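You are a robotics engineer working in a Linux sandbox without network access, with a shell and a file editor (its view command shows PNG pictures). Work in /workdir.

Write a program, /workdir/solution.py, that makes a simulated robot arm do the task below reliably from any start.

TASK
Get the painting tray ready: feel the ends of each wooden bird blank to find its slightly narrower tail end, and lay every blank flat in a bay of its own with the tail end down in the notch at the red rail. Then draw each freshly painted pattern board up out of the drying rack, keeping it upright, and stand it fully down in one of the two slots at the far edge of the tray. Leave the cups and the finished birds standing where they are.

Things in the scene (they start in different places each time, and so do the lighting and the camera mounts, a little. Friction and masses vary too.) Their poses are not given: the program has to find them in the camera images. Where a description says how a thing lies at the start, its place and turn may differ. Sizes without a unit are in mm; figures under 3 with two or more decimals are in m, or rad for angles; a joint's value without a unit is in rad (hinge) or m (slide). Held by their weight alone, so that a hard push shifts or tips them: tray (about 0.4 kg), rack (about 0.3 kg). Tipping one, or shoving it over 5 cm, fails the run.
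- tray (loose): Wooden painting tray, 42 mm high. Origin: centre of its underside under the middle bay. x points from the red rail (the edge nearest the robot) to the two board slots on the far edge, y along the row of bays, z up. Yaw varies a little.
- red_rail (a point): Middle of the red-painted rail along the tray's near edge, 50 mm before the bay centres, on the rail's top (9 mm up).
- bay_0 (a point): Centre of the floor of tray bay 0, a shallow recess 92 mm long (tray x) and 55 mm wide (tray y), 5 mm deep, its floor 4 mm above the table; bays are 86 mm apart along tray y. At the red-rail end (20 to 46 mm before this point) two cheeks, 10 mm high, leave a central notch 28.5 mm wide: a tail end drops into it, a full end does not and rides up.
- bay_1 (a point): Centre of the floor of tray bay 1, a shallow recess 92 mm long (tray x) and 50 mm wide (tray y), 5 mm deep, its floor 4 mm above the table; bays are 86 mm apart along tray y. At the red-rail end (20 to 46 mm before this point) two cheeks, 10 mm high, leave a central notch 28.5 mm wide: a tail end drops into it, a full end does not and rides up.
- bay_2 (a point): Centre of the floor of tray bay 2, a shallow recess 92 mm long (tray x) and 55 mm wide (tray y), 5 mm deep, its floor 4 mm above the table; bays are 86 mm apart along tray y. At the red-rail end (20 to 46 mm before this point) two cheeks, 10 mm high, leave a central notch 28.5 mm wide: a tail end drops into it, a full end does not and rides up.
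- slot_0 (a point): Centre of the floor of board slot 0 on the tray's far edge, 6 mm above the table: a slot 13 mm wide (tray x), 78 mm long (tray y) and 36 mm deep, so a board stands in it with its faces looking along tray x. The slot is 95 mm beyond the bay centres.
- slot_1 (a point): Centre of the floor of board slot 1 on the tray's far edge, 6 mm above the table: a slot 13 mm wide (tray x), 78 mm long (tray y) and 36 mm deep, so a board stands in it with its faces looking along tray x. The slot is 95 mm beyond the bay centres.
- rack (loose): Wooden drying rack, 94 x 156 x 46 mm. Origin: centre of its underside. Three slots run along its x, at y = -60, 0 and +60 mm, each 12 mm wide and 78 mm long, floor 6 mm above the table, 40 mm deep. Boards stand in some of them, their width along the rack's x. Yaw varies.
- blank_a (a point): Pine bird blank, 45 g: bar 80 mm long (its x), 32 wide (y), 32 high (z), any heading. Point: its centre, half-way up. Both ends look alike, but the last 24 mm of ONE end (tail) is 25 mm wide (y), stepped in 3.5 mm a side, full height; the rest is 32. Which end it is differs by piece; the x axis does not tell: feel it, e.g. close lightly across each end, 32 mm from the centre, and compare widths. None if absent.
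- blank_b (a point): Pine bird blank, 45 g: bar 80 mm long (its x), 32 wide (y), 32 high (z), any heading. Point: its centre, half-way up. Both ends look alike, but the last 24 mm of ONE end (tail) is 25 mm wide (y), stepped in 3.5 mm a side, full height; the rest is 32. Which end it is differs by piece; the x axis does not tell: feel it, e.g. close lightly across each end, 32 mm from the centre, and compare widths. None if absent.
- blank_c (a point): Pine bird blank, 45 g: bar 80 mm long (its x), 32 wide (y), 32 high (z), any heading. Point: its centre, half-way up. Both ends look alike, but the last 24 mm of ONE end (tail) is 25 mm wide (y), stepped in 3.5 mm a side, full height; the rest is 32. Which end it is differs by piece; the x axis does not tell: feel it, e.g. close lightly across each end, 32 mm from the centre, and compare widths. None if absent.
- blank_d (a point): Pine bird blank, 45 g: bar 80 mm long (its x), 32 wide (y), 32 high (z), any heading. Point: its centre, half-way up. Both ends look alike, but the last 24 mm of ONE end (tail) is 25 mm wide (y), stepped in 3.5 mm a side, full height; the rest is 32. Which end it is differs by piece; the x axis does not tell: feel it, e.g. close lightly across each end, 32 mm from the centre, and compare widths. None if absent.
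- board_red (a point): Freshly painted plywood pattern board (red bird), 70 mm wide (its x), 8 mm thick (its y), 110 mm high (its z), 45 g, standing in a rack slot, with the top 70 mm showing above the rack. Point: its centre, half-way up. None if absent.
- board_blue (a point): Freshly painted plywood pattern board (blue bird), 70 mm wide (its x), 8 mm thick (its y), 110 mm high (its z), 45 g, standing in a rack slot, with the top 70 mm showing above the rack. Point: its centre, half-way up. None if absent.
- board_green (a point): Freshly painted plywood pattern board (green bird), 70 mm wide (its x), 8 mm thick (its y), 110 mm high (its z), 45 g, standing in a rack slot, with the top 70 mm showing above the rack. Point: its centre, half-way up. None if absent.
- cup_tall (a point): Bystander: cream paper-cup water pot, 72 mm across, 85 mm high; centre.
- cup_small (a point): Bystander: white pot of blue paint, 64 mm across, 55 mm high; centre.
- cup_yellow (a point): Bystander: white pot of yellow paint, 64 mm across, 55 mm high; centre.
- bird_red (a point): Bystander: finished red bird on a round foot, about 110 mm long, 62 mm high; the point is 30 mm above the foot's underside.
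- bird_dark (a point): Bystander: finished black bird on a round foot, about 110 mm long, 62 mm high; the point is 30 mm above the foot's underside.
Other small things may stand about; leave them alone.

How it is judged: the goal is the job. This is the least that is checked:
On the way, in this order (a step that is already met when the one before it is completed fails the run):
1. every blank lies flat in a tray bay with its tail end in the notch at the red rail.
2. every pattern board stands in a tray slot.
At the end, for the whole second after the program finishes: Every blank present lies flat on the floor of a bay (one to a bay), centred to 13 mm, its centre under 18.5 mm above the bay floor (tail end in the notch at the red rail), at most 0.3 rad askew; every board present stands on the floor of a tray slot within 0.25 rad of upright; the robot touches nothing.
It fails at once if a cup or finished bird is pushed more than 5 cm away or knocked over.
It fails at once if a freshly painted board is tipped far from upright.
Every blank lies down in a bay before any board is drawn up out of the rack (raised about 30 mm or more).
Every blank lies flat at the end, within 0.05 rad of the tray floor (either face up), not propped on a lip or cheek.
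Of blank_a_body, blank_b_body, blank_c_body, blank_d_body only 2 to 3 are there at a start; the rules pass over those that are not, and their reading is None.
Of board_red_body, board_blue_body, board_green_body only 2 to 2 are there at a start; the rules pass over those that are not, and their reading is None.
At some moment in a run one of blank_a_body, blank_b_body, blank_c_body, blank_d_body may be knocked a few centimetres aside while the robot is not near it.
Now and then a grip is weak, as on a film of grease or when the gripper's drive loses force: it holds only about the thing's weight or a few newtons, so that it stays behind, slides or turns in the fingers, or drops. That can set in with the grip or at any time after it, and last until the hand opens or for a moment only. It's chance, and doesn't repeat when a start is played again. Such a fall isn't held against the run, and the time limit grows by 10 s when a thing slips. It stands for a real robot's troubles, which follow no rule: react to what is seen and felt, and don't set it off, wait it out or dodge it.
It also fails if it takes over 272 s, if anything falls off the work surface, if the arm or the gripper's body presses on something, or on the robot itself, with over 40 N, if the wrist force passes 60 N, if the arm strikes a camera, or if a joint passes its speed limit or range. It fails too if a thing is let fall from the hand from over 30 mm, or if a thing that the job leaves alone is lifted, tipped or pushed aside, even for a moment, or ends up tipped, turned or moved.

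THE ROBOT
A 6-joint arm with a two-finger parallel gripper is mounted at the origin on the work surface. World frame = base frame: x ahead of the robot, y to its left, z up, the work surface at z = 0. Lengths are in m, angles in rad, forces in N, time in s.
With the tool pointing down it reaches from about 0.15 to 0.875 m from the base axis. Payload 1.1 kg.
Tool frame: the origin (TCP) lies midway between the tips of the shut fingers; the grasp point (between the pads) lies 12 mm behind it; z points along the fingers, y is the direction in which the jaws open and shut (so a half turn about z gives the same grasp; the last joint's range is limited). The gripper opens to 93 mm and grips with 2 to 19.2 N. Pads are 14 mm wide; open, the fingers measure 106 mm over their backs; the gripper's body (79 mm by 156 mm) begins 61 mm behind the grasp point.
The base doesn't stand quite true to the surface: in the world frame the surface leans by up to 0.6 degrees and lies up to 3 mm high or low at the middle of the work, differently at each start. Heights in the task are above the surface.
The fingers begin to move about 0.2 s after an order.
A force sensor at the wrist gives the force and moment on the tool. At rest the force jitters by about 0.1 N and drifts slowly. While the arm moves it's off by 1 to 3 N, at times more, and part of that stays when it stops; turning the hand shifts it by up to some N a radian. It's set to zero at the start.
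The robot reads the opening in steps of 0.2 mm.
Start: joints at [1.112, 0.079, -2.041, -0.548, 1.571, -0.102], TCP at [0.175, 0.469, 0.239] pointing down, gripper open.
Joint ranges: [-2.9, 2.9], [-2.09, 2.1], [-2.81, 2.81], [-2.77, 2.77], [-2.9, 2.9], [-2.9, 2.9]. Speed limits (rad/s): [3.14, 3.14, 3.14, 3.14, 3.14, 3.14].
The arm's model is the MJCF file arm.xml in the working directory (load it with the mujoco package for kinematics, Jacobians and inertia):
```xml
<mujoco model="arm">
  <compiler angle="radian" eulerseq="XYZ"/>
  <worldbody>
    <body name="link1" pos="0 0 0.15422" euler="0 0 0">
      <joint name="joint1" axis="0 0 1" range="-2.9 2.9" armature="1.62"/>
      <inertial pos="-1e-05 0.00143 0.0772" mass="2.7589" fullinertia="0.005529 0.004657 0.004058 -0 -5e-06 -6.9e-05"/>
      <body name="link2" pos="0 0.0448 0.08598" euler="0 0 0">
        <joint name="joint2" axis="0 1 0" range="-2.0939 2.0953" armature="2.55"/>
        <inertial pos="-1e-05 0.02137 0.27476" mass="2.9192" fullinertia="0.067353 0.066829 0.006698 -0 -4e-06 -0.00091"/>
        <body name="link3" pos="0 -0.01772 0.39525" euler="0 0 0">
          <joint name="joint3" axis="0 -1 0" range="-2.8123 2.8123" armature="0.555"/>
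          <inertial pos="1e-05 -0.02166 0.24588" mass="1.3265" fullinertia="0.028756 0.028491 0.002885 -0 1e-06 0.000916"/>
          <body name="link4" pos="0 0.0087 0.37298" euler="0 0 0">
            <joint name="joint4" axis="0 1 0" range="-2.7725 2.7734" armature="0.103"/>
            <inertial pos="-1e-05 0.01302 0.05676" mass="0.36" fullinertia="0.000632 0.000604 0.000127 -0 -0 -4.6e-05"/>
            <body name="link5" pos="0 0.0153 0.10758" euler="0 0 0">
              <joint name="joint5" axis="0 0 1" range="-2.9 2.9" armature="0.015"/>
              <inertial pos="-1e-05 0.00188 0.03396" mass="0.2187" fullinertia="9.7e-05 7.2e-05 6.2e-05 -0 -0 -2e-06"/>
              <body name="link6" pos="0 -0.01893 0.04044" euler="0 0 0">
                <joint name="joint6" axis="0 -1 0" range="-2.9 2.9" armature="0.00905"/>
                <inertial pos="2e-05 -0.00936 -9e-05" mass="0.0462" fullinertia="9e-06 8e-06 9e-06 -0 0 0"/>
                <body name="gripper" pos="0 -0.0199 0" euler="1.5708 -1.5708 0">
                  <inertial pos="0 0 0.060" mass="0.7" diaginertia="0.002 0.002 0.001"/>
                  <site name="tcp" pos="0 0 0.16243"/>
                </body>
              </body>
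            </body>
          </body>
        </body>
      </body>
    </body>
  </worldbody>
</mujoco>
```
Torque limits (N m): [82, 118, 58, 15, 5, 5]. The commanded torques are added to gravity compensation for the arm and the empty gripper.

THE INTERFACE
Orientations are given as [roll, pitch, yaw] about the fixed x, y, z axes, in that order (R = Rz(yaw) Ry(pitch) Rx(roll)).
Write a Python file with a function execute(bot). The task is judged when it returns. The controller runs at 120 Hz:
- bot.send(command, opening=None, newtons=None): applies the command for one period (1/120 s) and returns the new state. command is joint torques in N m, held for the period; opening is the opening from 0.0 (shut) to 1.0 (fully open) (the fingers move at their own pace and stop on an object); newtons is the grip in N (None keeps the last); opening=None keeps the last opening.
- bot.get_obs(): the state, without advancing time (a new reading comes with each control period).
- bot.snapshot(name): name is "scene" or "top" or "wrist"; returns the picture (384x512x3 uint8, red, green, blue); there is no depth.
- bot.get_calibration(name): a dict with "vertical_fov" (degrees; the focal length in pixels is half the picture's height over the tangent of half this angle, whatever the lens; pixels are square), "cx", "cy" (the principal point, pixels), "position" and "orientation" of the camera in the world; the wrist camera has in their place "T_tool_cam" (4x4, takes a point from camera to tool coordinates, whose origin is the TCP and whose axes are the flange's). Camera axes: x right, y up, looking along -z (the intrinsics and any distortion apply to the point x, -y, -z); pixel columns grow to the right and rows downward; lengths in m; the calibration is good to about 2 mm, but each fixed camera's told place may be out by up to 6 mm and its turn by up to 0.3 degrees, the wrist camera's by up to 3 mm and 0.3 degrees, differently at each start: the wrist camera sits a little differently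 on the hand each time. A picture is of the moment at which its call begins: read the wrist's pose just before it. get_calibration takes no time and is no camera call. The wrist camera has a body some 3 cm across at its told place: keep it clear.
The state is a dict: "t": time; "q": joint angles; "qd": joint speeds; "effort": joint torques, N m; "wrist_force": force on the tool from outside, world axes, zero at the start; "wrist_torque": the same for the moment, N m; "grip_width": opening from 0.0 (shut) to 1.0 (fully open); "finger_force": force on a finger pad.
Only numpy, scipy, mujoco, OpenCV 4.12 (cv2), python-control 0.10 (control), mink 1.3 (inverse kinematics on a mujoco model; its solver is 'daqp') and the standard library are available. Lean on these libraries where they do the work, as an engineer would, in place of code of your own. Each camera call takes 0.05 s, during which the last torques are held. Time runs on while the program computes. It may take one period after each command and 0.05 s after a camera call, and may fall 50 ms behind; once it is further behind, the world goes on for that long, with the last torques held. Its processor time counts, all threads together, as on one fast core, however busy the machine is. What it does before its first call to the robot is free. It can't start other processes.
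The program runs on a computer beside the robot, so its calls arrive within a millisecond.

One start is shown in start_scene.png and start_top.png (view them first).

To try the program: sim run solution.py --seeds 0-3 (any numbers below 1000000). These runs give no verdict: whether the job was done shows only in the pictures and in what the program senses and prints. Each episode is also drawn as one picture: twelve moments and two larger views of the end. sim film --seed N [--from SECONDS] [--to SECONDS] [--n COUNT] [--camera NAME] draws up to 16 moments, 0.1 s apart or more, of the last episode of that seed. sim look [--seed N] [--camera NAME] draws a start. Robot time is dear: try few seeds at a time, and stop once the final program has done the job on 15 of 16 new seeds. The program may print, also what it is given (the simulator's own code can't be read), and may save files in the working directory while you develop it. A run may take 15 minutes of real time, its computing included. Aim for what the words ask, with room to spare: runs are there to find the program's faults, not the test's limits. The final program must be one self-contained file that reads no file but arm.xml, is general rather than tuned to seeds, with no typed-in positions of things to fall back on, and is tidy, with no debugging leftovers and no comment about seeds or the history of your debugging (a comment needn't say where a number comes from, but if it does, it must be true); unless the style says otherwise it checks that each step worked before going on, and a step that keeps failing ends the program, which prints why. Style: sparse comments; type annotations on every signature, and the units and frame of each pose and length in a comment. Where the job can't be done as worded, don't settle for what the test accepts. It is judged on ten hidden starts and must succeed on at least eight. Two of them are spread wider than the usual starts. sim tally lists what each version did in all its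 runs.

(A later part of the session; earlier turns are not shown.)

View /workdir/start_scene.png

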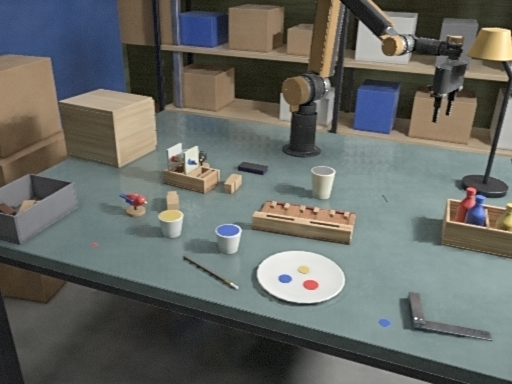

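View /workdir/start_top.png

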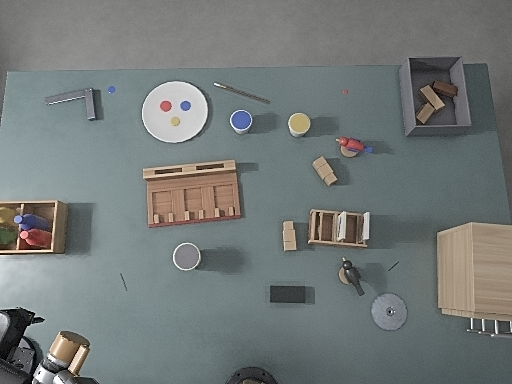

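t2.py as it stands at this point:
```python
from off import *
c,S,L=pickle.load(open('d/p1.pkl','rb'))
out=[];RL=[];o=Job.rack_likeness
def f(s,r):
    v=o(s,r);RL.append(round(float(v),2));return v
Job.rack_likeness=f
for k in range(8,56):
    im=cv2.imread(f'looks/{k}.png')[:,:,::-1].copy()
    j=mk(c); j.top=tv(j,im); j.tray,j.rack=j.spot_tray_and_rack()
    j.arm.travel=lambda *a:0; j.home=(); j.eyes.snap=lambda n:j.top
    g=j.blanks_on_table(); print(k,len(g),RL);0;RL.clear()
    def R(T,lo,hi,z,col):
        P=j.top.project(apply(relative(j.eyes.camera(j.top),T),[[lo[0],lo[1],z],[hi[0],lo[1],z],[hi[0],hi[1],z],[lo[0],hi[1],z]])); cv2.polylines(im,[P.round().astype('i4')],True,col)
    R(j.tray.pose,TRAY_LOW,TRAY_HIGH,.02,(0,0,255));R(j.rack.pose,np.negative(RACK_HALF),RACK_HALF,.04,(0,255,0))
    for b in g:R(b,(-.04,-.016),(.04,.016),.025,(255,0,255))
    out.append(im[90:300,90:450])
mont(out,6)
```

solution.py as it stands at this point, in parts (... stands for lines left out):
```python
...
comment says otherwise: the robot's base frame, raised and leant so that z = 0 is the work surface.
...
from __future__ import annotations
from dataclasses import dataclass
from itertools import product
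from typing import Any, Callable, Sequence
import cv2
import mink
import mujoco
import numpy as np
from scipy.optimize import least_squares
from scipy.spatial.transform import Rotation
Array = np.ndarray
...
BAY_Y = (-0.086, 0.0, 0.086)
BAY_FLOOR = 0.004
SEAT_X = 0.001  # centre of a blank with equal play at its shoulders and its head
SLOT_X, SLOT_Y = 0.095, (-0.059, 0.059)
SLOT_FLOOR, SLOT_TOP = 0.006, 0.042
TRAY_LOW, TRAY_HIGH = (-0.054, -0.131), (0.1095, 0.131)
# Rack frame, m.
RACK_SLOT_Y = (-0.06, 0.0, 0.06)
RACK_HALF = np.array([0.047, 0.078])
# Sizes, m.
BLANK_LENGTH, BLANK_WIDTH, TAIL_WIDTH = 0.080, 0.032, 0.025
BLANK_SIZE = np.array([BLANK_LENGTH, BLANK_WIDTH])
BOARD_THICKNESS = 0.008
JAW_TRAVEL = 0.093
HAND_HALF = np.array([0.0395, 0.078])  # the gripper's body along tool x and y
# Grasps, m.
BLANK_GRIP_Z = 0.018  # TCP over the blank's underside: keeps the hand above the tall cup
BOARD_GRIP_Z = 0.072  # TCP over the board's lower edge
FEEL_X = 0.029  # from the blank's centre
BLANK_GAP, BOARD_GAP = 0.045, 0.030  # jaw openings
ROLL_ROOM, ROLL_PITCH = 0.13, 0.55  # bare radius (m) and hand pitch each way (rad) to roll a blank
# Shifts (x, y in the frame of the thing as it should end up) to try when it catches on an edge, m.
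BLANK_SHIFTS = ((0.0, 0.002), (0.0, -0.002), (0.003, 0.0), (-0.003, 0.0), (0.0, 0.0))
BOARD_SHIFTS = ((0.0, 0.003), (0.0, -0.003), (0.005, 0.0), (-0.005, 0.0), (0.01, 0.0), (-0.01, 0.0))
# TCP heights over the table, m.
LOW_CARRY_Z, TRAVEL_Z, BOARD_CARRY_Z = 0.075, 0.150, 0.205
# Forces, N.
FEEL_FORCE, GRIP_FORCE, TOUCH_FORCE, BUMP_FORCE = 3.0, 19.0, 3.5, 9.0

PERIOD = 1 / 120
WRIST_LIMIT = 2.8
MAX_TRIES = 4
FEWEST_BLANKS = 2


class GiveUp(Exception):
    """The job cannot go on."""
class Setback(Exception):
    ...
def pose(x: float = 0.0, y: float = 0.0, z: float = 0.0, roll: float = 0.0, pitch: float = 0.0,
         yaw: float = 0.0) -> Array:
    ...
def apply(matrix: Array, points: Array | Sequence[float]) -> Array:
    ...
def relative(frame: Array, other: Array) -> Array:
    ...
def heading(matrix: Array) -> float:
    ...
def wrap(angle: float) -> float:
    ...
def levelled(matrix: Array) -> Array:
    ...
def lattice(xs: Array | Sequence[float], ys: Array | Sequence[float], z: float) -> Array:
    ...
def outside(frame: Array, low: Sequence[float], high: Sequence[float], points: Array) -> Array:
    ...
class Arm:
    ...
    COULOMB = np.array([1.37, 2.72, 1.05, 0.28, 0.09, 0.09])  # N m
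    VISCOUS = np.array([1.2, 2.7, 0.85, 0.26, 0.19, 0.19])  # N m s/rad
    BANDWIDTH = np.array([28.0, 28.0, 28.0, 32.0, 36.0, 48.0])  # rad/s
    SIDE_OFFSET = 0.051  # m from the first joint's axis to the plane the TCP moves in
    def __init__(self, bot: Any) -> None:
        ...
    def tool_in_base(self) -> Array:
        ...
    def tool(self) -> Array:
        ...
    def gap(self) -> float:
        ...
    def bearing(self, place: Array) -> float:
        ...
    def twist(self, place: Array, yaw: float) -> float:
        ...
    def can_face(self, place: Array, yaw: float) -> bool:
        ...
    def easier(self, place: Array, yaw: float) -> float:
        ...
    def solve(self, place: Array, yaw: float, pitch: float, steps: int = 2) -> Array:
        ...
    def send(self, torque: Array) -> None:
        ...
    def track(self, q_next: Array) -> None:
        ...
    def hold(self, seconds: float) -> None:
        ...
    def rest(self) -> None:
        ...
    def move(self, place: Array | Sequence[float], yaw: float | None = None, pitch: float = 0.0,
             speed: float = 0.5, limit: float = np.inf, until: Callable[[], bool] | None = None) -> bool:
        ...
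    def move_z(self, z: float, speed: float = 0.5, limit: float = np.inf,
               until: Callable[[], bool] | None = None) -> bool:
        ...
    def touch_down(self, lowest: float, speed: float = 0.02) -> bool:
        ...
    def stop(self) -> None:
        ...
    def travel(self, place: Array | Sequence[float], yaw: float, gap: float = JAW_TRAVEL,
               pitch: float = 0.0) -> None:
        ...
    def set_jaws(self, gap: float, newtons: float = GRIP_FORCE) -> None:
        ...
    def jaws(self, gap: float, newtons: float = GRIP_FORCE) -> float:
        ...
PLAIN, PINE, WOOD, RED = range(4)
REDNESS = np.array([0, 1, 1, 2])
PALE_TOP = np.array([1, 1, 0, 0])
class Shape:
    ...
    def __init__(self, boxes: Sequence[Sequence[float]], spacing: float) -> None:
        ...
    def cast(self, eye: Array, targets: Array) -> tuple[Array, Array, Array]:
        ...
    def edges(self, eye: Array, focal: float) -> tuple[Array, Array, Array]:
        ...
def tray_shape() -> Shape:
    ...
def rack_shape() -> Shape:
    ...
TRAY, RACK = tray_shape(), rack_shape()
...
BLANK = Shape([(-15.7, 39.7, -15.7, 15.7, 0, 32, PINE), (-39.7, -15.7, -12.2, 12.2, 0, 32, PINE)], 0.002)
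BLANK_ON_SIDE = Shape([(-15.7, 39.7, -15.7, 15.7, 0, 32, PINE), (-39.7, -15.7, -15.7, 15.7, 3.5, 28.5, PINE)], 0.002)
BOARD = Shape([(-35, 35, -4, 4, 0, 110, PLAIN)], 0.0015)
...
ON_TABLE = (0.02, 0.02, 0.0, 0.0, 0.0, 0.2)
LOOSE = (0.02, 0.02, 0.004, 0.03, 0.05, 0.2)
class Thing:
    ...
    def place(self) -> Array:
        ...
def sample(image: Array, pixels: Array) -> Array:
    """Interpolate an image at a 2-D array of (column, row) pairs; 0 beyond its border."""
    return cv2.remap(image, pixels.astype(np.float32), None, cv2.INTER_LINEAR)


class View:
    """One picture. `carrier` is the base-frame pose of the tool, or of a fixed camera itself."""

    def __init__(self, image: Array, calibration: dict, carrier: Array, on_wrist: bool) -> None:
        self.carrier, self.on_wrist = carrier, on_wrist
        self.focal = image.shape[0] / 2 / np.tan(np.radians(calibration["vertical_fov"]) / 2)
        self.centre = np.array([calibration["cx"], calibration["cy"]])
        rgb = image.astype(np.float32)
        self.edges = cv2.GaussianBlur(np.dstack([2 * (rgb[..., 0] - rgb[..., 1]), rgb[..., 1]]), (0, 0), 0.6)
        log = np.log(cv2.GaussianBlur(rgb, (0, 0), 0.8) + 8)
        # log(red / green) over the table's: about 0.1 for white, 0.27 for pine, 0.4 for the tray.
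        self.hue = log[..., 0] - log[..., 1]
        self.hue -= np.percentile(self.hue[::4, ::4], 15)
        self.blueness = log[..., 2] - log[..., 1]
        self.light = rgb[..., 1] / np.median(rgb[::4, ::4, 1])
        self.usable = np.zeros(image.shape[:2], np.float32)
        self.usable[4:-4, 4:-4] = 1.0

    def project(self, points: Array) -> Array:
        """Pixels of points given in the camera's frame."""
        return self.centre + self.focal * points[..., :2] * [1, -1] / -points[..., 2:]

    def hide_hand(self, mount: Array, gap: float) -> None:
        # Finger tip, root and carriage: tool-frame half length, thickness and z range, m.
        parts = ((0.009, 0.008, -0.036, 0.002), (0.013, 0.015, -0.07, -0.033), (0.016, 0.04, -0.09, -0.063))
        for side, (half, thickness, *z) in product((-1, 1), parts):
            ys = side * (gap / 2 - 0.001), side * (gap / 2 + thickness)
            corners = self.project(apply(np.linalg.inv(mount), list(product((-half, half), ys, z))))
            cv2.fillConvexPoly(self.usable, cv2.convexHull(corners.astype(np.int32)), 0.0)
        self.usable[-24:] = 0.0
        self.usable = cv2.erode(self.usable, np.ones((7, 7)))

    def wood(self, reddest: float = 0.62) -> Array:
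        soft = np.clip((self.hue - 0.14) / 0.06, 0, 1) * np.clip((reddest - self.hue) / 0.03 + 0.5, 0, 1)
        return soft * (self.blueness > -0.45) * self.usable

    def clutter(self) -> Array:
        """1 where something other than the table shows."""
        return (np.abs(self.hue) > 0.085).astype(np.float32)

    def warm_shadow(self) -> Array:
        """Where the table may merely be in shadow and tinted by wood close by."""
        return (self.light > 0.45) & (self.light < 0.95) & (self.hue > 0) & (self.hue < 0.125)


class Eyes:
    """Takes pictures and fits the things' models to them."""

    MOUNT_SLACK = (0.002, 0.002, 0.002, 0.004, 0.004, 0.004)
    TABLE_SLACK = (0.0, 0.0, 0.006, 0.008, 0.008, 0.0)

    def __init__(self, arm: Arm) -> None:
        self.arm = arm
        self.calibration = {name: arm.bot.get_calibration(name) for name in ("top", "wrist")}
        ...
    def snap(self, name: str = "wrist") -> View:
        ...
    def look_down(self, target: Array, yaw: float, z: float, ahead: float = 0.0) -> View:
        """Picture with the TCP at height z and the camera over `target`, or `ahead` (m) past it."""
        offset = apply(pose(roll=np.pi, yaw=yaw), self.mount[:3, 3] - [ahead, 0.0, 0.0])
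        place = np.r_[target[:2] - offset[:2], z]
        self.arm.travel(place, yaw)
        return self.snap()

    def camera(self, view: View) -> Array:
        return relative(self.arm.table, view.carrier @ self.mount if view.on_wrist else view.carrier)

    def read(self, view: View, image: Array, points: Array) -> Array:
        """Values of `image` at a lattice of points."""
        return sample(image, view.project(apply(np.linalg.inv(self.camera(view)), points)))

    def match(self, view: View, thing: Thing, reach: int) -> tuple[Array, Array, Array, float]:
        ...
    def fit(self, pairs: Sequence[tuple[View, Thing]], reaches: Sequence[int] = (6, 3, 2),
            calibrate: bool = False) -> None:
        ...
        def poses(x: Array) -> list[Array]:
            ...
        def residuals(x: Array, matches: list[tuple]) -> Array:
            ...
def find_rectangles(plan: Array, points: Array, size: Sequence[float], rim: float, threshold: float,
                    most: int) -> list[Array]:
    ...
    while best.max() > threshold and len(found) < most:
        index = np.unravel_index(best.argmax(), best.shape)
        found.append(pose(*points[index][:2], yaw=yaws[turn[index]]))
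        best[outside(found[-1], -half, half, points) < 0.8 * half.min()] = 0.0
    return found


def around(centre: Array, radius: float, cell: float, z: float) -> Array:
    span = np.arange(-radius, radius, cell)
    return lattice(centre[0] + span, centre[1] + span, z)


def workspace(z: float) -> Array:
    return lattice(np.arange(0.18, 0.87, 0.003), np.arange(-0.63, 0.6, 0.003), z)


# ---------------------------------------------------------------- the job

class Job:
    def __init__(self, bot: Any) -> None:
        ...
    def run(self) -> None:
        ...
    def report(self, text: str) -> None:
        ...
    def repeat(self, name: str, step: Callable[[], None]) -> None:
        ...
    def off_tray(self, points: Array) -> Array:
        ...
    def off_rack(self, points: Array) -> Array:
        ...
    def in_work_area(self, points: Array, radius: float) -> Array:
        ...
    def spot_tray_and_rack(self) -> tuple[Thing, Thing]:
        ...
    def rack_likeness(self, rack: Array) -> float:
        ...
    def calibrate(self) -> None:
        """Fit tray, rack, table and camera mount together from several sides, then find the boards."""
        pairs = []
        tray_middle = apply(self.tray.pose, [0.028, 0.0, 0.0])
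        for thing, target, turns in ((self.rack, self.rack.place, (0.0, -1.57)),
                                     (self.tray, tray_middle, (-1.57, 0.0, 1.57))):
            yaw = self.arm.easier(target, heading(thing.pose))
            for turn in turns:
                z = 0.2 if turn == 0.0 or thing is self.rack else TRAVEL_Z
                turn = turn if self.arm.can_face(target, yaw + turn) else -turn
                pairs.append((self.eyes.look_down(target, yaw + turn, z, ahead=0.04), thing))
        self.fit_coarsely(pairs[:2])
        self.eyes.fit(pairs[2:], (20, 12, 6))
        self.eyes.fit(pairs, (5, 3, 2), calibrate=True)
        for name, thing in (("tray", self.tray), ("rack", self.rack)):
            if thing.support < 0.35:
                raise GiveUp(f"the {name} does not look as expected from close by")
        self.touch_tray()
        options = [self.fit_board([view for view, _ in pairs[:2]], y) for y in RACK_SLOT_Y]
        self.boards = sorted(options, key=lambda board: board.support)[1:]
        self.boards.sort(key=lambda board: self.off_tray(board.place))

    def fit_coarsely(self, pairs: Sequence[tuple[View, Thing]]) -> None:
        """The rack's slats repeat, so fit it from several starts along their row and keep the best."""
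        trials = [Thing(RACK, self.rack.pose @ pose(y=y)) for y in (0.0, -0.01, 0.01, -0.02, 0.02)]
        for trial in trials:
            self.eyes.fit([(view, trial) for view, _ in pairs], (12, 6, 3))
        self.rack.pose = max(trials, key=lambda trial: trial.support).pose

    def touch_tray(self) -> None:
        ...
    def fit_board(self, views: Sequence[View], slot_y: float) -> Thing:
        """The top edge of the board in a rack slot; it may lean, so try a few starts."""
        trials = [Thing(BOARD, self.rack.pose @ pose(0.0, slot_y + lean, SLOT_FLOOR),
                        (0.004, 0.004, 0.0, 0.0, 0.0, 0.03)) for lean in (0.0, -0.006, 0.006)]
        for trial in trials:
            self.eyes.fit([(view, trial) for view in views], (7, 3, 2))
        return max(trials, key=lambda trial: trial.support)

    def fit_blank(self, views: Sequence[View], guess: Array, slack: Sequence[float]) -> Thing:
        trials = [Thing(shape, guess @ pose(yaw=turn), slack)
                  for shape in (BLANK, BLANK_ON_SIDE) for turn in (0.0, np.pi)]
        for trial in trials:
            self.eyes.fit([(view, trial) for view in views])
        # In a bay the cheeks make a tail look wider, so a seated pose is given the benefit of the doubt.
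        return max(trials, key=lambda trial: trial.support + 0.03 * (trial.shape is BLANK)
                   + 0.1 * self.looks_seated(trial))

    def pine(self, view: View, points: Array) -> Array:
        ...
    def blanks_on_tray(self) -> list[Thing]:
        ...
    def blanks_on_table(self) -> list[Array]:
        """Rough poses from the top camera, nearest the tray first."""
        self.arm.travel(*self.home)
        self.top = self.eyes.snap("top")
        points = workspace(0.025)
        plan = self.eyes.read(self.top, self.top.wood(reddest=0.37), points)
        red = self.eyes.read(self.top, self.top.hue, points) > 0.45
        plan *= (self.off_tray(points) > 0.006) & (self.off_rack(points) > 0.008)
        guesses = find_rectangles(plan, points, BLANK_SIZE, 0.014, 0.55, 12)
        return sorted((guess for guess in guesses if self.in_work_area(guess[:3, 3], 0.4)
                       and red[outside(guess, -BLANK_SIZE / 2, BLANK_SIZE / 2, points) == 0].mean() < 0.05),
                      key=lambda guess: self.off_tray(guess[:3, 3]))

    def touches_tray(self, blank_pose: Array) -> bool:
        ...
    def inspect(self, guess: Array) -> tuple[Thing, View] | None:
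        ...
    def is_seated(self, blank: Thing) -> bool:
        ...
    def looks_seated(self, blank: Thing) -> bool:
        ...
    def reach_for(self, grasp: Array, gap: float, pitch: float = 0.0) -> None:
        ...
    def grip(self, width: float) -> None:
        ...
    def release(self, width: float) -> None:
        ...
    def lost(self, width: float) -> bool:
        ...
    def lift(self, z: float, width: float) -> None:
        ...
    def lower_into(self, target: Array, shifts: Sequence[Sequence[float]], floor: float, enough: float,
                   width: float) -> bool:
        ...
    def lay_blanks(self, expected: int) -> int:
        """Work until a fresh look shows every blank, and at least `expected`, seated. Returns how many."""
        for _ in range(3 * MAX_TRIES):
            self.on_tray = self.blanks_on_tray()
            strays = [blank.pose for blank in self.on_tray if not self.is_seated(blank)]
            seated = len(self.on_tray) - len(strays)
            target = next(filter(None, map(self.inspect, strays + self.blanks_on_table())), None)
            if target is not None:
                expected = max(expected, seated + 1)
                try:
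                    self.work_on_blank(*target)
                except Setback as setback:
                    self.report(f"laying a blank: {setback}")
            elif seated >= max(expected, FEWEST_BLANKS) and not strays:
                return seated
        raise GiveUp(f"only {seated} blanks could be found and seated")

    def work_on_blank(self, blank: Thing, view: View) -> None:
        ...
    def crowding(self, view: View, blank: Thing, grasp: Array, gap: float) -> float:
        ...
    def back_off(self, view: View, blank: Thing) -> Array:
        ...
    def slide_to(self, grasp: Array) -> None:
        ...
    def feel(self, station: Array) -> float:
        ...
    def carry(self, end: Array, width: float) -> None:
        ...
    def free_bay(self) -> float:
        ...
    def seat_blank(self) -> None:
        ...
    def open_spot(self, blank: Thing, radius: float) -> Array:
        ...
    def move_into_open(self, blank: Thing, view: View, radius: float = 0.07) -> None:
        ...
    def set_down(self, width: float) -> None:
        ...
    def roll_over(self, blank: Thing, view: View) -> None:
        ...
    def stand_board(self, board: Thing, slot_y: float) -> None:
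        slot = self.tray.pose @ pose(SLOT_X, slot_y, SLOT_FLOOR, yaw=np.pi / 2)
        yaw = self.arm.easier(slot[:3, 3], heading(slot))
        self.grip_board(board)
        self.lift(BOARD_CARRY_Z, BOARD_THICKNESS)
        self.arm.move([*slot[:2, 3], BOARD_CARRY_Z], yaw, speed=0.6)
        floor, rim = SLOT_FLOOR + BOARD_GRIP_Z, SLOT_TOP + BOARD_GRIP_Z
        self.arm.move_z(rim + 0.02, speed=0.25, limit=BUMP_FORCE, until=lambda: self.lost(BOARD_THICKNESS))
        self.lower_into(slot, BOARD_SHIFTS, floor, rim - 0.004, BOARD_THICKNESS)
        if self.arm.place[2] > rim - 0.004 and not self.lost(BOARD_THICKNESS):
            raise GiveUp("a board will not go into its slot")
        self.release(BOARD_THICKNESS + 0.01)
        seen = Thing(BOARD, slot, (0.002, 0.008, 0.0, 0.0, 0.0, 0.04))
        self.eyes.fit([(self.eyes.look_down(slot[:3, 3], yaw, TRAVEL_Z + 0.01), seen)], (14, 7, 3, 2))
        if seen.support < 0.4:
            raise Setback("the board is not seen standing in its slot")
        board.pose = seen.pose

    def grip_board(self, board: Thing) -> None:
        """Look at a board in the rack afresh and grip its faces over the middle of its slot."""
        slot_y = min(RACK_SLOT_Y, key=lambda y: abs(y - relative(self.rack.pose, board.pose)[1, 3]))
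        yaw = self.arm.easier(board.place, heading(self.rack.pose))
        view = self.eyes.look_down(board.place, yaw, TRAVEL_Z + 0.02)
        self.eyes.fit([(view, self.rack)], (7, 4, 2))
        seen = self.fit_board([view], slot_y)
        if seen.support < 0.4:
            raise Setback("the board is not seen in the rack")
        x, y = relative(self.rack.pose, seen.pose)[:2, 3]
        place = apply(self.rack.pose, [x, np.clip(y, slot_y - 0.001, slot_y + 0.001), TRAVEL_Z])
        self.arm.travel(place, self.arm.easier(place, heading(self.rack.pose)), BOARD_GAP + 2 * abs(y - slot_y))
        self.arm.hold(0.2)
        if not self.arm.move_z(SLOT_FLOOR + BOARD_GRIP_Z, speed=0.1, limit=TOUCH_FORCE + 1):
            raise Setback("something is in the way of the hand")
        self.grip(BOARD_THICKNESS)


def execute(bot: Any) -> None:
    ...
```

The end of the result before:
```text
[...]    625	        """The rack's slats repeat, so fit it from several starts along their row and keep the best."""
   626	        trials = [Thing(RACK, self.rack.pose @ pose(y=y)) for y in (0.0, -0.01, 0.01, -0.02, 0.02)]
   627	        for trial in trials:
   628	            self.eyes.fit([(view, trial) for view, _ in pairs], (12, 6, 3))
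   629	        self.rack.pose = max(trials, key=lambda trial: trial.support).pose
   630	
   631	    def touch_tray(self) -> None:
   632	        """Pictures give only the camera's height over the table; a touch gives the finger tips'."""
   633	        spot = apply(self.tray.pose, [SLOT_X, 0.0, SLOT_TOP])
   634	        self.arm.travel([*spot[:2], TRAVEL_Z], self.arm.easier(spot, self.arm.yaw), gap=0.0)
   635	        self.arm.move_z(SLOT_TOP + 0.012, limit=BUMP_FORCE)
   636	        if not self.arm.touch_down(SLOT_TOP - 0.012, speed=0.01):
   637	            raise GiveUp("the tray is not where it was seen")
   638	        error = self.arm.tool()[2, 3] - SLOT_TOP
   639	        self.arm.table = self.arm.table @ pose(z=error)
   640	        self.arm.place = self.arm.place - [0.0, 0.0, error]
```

```bash
cd /workdir; python - <<'E'
s=open('solution.py').read()
def rep(a,b):
    global s
    assert a in s,a
    s=s.replace(a,b)
rep("0.014, 0.55, 12)","0.014, 0.45, 20)")
rep(" and not strays:",":")
rep("view = self.eyes.look_down(board.place, yaw, TRAVEL_Z + 0.02)","view = self.eyes.look_down(board.place, yaw, SURVEY_Z)")
rep("LOW_CARRY_Z, TRAVEL_Z, BOARD_CARRY_Z = 0.075, 0.150, 0.205","LOW_CARRY_Z, TRAVEL_Z, SURVEY_Z, BOARD_CARRY_Z = 0.075, 0.150, 0.200, 0.205")
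rep("z = 0.2 if turn","z = SURVEY_Z if turn")
rep("""        if not self.arm.move_z(SLOT_FLOOR + BOARD_GRIP_Z, speed=0.1, limit=TOUCH_FORCE + 1):
            raise Setback("something is in the way of the hand")
        self.grip(BOARD_THICKNESS)
""","""        if not self.arm.move_z(SLOT_FLOOR + BOARD_GRIP_Z, speed=0.08, limit=TOUCH_FORCE + 1):
            self.arm.move_z(self.arm.place[2] + 0.001)
            if self.arm.place[2] > SLOT_FLOOR + BOARD_HEIGHT - 0.005:
                raise Setback("something is in the way of the hand")
        self.grip(BOARD_THICKNESS)
        return self.arm.place[2] - SLOT_FLOOR
""")
rep('''    def grip_board(self, board: Thing) -> None:
        """Look at a board in the rack afresh and grip its faces over the middle of its slot."""''','''    def grip_board(self, board: Thing) -> float:
        """Look at a racked board afresh and grip its faces. Returns the TCP's height (m) over its foot."""''')
rep("        self.grip_board(board)\n","        grip_z = self.grip_board(board)\n")
rep("SLOT_FLOOR + BOARD_GRIP_Z, SLOT_TOP + BOARD_GRIP_Z","SLOT_FLOOR + grip_z, SLOT_TOP + grip_z")
rep("BOARD_THICKNESS = 0.008","BOARD_THICKNESS, BOARD_HEIGHT = 0.008, 0.110")
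rep("[x, np.clip(y, slot_y - 0.001, slot_y + 0.001), TRAVEL_Z])","[x, np.clip(y, slot_y - 0.001, slot_y + 0.001), TRAVEL_Z])")
rep("WRIST_LIMIT = 2.8","WRIST_LIMIT = 2.8  # rad, of the last joint")
rep("PERIOD = 1 / 120","PERIOD = 1 / 120  # s")
rep("def fit_coarsely","def fit_rack_roughly");rep("self.fit_coarsely","self.fit_rack_roughly")
rep("""def workspace(z: float) -> Array:
""",'''def workspace(z: float) -> Array:
    """A 3 mm lattice at height z over the part of the table that is searched."""
''')
rep("""def around(centre: Array, radius: float, cell: float, z: float) -> Array:
""",'''def around(centre: Array, radius: float, cell: float, z: float) -> Array:
    """A square lattice at height z, reaching `radius` (m) from `centre` in steps of `cell` (m)."""
''')
rep("""    def wood(self, reddest: float = 0.62) -> Array:
""",'''    def wood(self, reddest: float = 0.62) -> Array:
        """0 to 1 for wood colours up to the hue `reddest`."""
''')
rep("""    def camera(self, view: View) -> Array:
""",'''    def camera(self, view: View) -> Array:
        """Pose of the camera that took the picture."""
''')
rep("""    def hide_hand(self, mount: Array, gap: float) -> None:
""",'''    def hide_hand(self, mount: Array, gap: float) -> None:
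        """Mask the hand, given the camera's pose in the tool frame and the jaw opening (m)."""
''')
rep("""    def fit_blank(self, views: Sequence[View], guess: Array, slack: Sequence[float]) -> Thing:
""",'''    def fit_blank(self, views: Sequence[View], guess: Array, slack: Sequence[float]) -> Thing:
        """Fit a blank near the pose `guess`: either way round, flat or on its side."""
''')
rep("""    MOUNT_SLACK = (""","""    # Expected errors, x, y, z (m), roll, pitch, yaw (rad), in the camera's and the table's own frames.
    MOUNT_SLACK = (""")
open('solution.py','w').write(s)
E
python t2.py | awk '{printf "%s:%s ",$1,$2}'; echo; sim run dev.py --seeds 31,22,40; for f in $(ls -t d/*.txt | head -3); do echo $f; grep -E 'cal|mount|crowd|back|stood|board|touch True' $f; grep -A3 ' tray \[.*hue' $f | tail -4; done; sim tally | tail -2
```

```text
8:3 9:3 10:3 11:3 12:2 13:4 14:3 15:2 16:2 17:3 18:2 19:3 20:3 21:3 22:4 23:3 24:2 25:4 26:2 27:2 28:4 29:2 30:2 31:3 32:2 33:3 34:2 35:3 36:3 37:3 38:3 39:3 40:3 41:2 42:3 43:2 44:2 45:3 46:2 47:4 48:3 49:2 50:2 51:4 52:2 53:4 54:2 55:3 
seed 31: ran (85.93 s, 2.42 s of it while the program computed)
  peaks (forces smoothed over 0.04 s; joint_speed as a share of its limit): {'wrist_N': 5.51, 'joint_speed': 0.7}
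  printed:
    tag 262915
    27 s: a blank's ends feel 24.8 and 31.9 mm wide
    45 s: a blank's ends feel 24.8 and 31.9 mm wide
    76 s: standing a board: something is in the way of the hand
    79 s: standing a board: something is in the way of the hand
    82 s: standing a board: something is in the way of the hand
    85 s: standing a board: something is in the way of the hand
    Stopped: standing a board failed 4 times
seed 22: ran (112.49 s, 3.57 s of it while the program computed)
  peaks (forces smoothed over 0.04 s; joint_speed as a share of its limit): {'wrist_N': 4.78, 'joint_speed': 0.7}
  printed:
    tag 282424
    29 s: a blank's ends feel 25.1 and 31.9 mm wide
    47 s: a blank's ends feel 24.8 and 31.9 mm wide
    66 s: a blank's ends feel 24.8 and 31.9 mm wide
    Done: 3 blanks laid, 2 boards stood.
      WEAK 88.00-88.50 F 3.3 gap 8.0 z 84
seed 40: ran (203.72 s, 7.39 s of it while the program computed)
  peaks (forces smoothed over 0.04 s; joint_speed as a share of its limit): {'wrist_N': 14.07, 'joint_speed': 0.7}
  printed:
    tag 297989
    27 s: a blank's ends feel 24.8 and 31.9 mm wide
    46 s: a blank's ends feel 25.1 and 31.9 mm wide
    59 s: moving a blank into the open
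    81 s: a blank's ends feel 24.8 and 31.9 mm wide
    95 s: moving a blank into the open
    116 s: a blank's ends feel 25.1 and 31.9 mm wide
    134 s: moving a blank into the open
    156 s: a blank's ends feel 25.1 and 31.9 mm wide
    169 s: moving a blank into the open
    191 s: a blank's ends feel 25.1 and 31.9 mm wide
    Stopped: only 1 blanks could be found and seated
seed 22 drawn, picture: /workdir/pics/film_13_22.png
seed 31 drawn, picture: /workdir/pics/film_13_31.png
seed 40 drawn, picture: /workdir/pics/film_13_40.png
3 run
d/297989.txt
14.4 touch True [567.07 276.5   44.48]
14.4 board [ -2.88 -59.8 ] 0.30
14.4 board [-0.49  0.22] 0.94
14.4 board [-1.71 60.  ] 0.92
14.4 cal tray [472.56 288.76   0.     0.     0.    -7.47] 0.79 rack [ 517.89 -368.56    0.      0.      0.     12.48] 0.67 
   mount [ 1.4  -1.25  2.05  0.13 -0.17 -0.01] table [ 0.02  0.01  5.28 -0.24  0.43 -0.  ] [(array([-1.71, 60.  ]), 0.92), (array([-0.49,  0.22]), 0.94)]
31.1 touch True [485.45 374.3   21.92]
51.6 touch True [474.55 289.04  21.97]
59.2 crowd 0.91
59.2 crowd 0.74
59.2 crowd 0.91
59.2 crowd 1.00
59.2 crowd 0.34
59.2 crowd 0.74
59.2 back [-7.36  8.02  0.  ]
67.0 touch True [ 368.97 -206.99   17.9 ]
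75.4 crowd 0.49
86.3 touch True [486.7  375.23  53.5 ]
86.9 touch True [486.16 376.74  53.51]
87.5 touch True [485.11 372.27  53.49]
88.0 touch True [488.27 373.97  53.48]
88.6 touch True [482.41 374.69  53.47]
89.2 touch True [485.37 374.34  53.5 ]
95.0 crowd 0.17
95.0 crowd 0.17
102.0 touch True [636.5  137.94  26.63]
120.7 touch True [486.66 375.09  53.36]
121.3 touch True [485.89 376.51  53.37]
121.9 touch True [485.09 372.36  53.35]
122.5 touch True [488.26 374.03  53.35]
123.1 touch True [482.43 374.72  53.37]
123.7 touch True [485.61 374.46  53.38]
133.7 crowd 0.26
133.7 crowd 0.40
133.7 crowd 0.49
133.7 crowd 0.40
133.7 crowd 0.40
133.7 crowd 0.40
133.7 crowd 0.49
133.7 crowd 0.26
133.7 crowd 0.74
133.7 crowd 0.26
140.4 touch True [640.25 109.22  21.5 ]
159.8 touch True [486.18 374.78  53.61]
160.4 touch True [485.64 376.26  53.59]
161.0 touch True [485.15 372.3   53.61]
161.6 touch True [488.23 374.03  53.6 ]
162.2 touch True [482.4 374.7  53.6]
162.8 touch True [485.38 374.29  53.61]
168.6 crowd 0.60
168.6 crowd 0.60
168.6 crowd 0.43
168.6 crowd 0.60
168.6 crowd 0.60
168.6 crowd 0.60
168.6 crowd 0.43
168.6 crowd 0.60
168.6 crowd 0.46
168.6 crowd 0.43
175.3 touch True [640.27 109.23  20.88]
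194.8 touch True [486.2  374.82  53.62]
195.4 touch True [485.64 376.28  53.59]
195.9 touch True [485.14 372.36  53.62]
196.5 touch True [488.24 374.04  53.6 ]
197.1 touch True [482.41 374.75  53.61]
197.7 touch True [485.37 374.32  53.58]
--
200.4 tray [473.25 288.98  -7.36] 0.70 hue 0.42 
    [ 0.37  0.41  4.   -0.1   1.91 -0.03] 0.66 True True
202.2 table
d/282424.txt
14.2 touch True [578.04 257.07  42.65]
14.2 board [  2.21 -60.12] 0.91
14.2 board [-0.66 -1.42] 0.38
14.2 board [ 2.16 59.8 ] 0.89
14.2 cal tray [482.83 252.43   0.     0.     0.     2.76] 0.77 rack [ 547.28 -328.72    0.      0.      0.     27.62] 0.63 
   mount [-0.41  0.26  0.77 -0.11  0.02 -0.  ] table [ 0.    0.    0.17 -0.12  0.2   0.  ] [(array([ 2.16, 59.8 ]), 0.89), (array([  2.21, -60.12]), 0.91)]
34.0 touch True [480.66 338.77  21.82]
51.0 touch True [484.92 252.83  21.6 ]
70.6 touch True [488.91 166.79  21.96]
79.9 board [ 1.78 59.77] 0.97
90.3 stood [94.84 58.94  6.    0.    0.   90.01] 0.89
93.1 board [  2.03 -59.94] 1.00
101.5 touch True [581.91 198.55  77.67]
103.3 stood [ 95.66 -58.82   6.     0.     0.    89.75] 0.91
105.8 tray [483.47 252.61   2.87] 0.55 hue 0.41 
    [ 1.34 -0.22  4.01 -1.02  1.37 -0.13] 0.65 True True 
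    [  0.7  -86.63   4.23  -2.07   1.61  -0.45] 0.56 True True 
    [ 0.71 86.42  3.48 -0.06  1.27  0.08] 0.57 True True
d/262915.txt
14.9 touch True [617.21 292.44  41.33]
14.9 board [  0.66 -53.37] 0.58
14.9 board [2.02 0.03] 0.80
14.9 board [ 1.04 54.13] 0.22
14.9 cal tray [521.94 293.44   0.     0.     0.    -0.71] 0.78 rack [ 467.55 -412.15    0.      0.      0.    -26.62] 0.63 
   mount [-2.11 -2.6  -0.56  0.09  0.17  0.01] table [ 0.    0.   -2.8   0.26 -0.4   0.  ] [(array([2.02, 0.03]), 0.8), (array([  0.66, -53.37]), 0.58)]
32.4 touch True [525.16 379.77  21.83]
49.9 touch True [524.5  293.85  21.33]
59.6 board [ 1.61 -0.39] 0.94
68.7 touch True [619.34 351.77  77.65]
70.5 stood [95.33 59.61  6.    0.    0.   90.06] 0.80
73.6 board [ -0.02 -59.47] 0.97
76.6 board [  0.04 -59.5 ] 0.91
79.7 board [  0.03 -59.54] 0.96
82.7 board [  0.06 -59.52] 0.95
52.4 tray [523.23 293.73  -0.72] 0.71 hue 0.38 
    [ 1.4   0.42  4.62 -0.06  1.37 -0.26] 0.64 True True 
    [ 5.52 86.26  3.48 -0.26  0.75  0.18] 0.62 True True
54.3 table [ 807. -186.   -6.]
version 6, dev.py: 3 runs, on seeds 22,31,40; peak wrist force 14 N, highest fall 0 mm, largest shift of a thing to be left alone 4 mm
The program as it stands hasn't run.
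```

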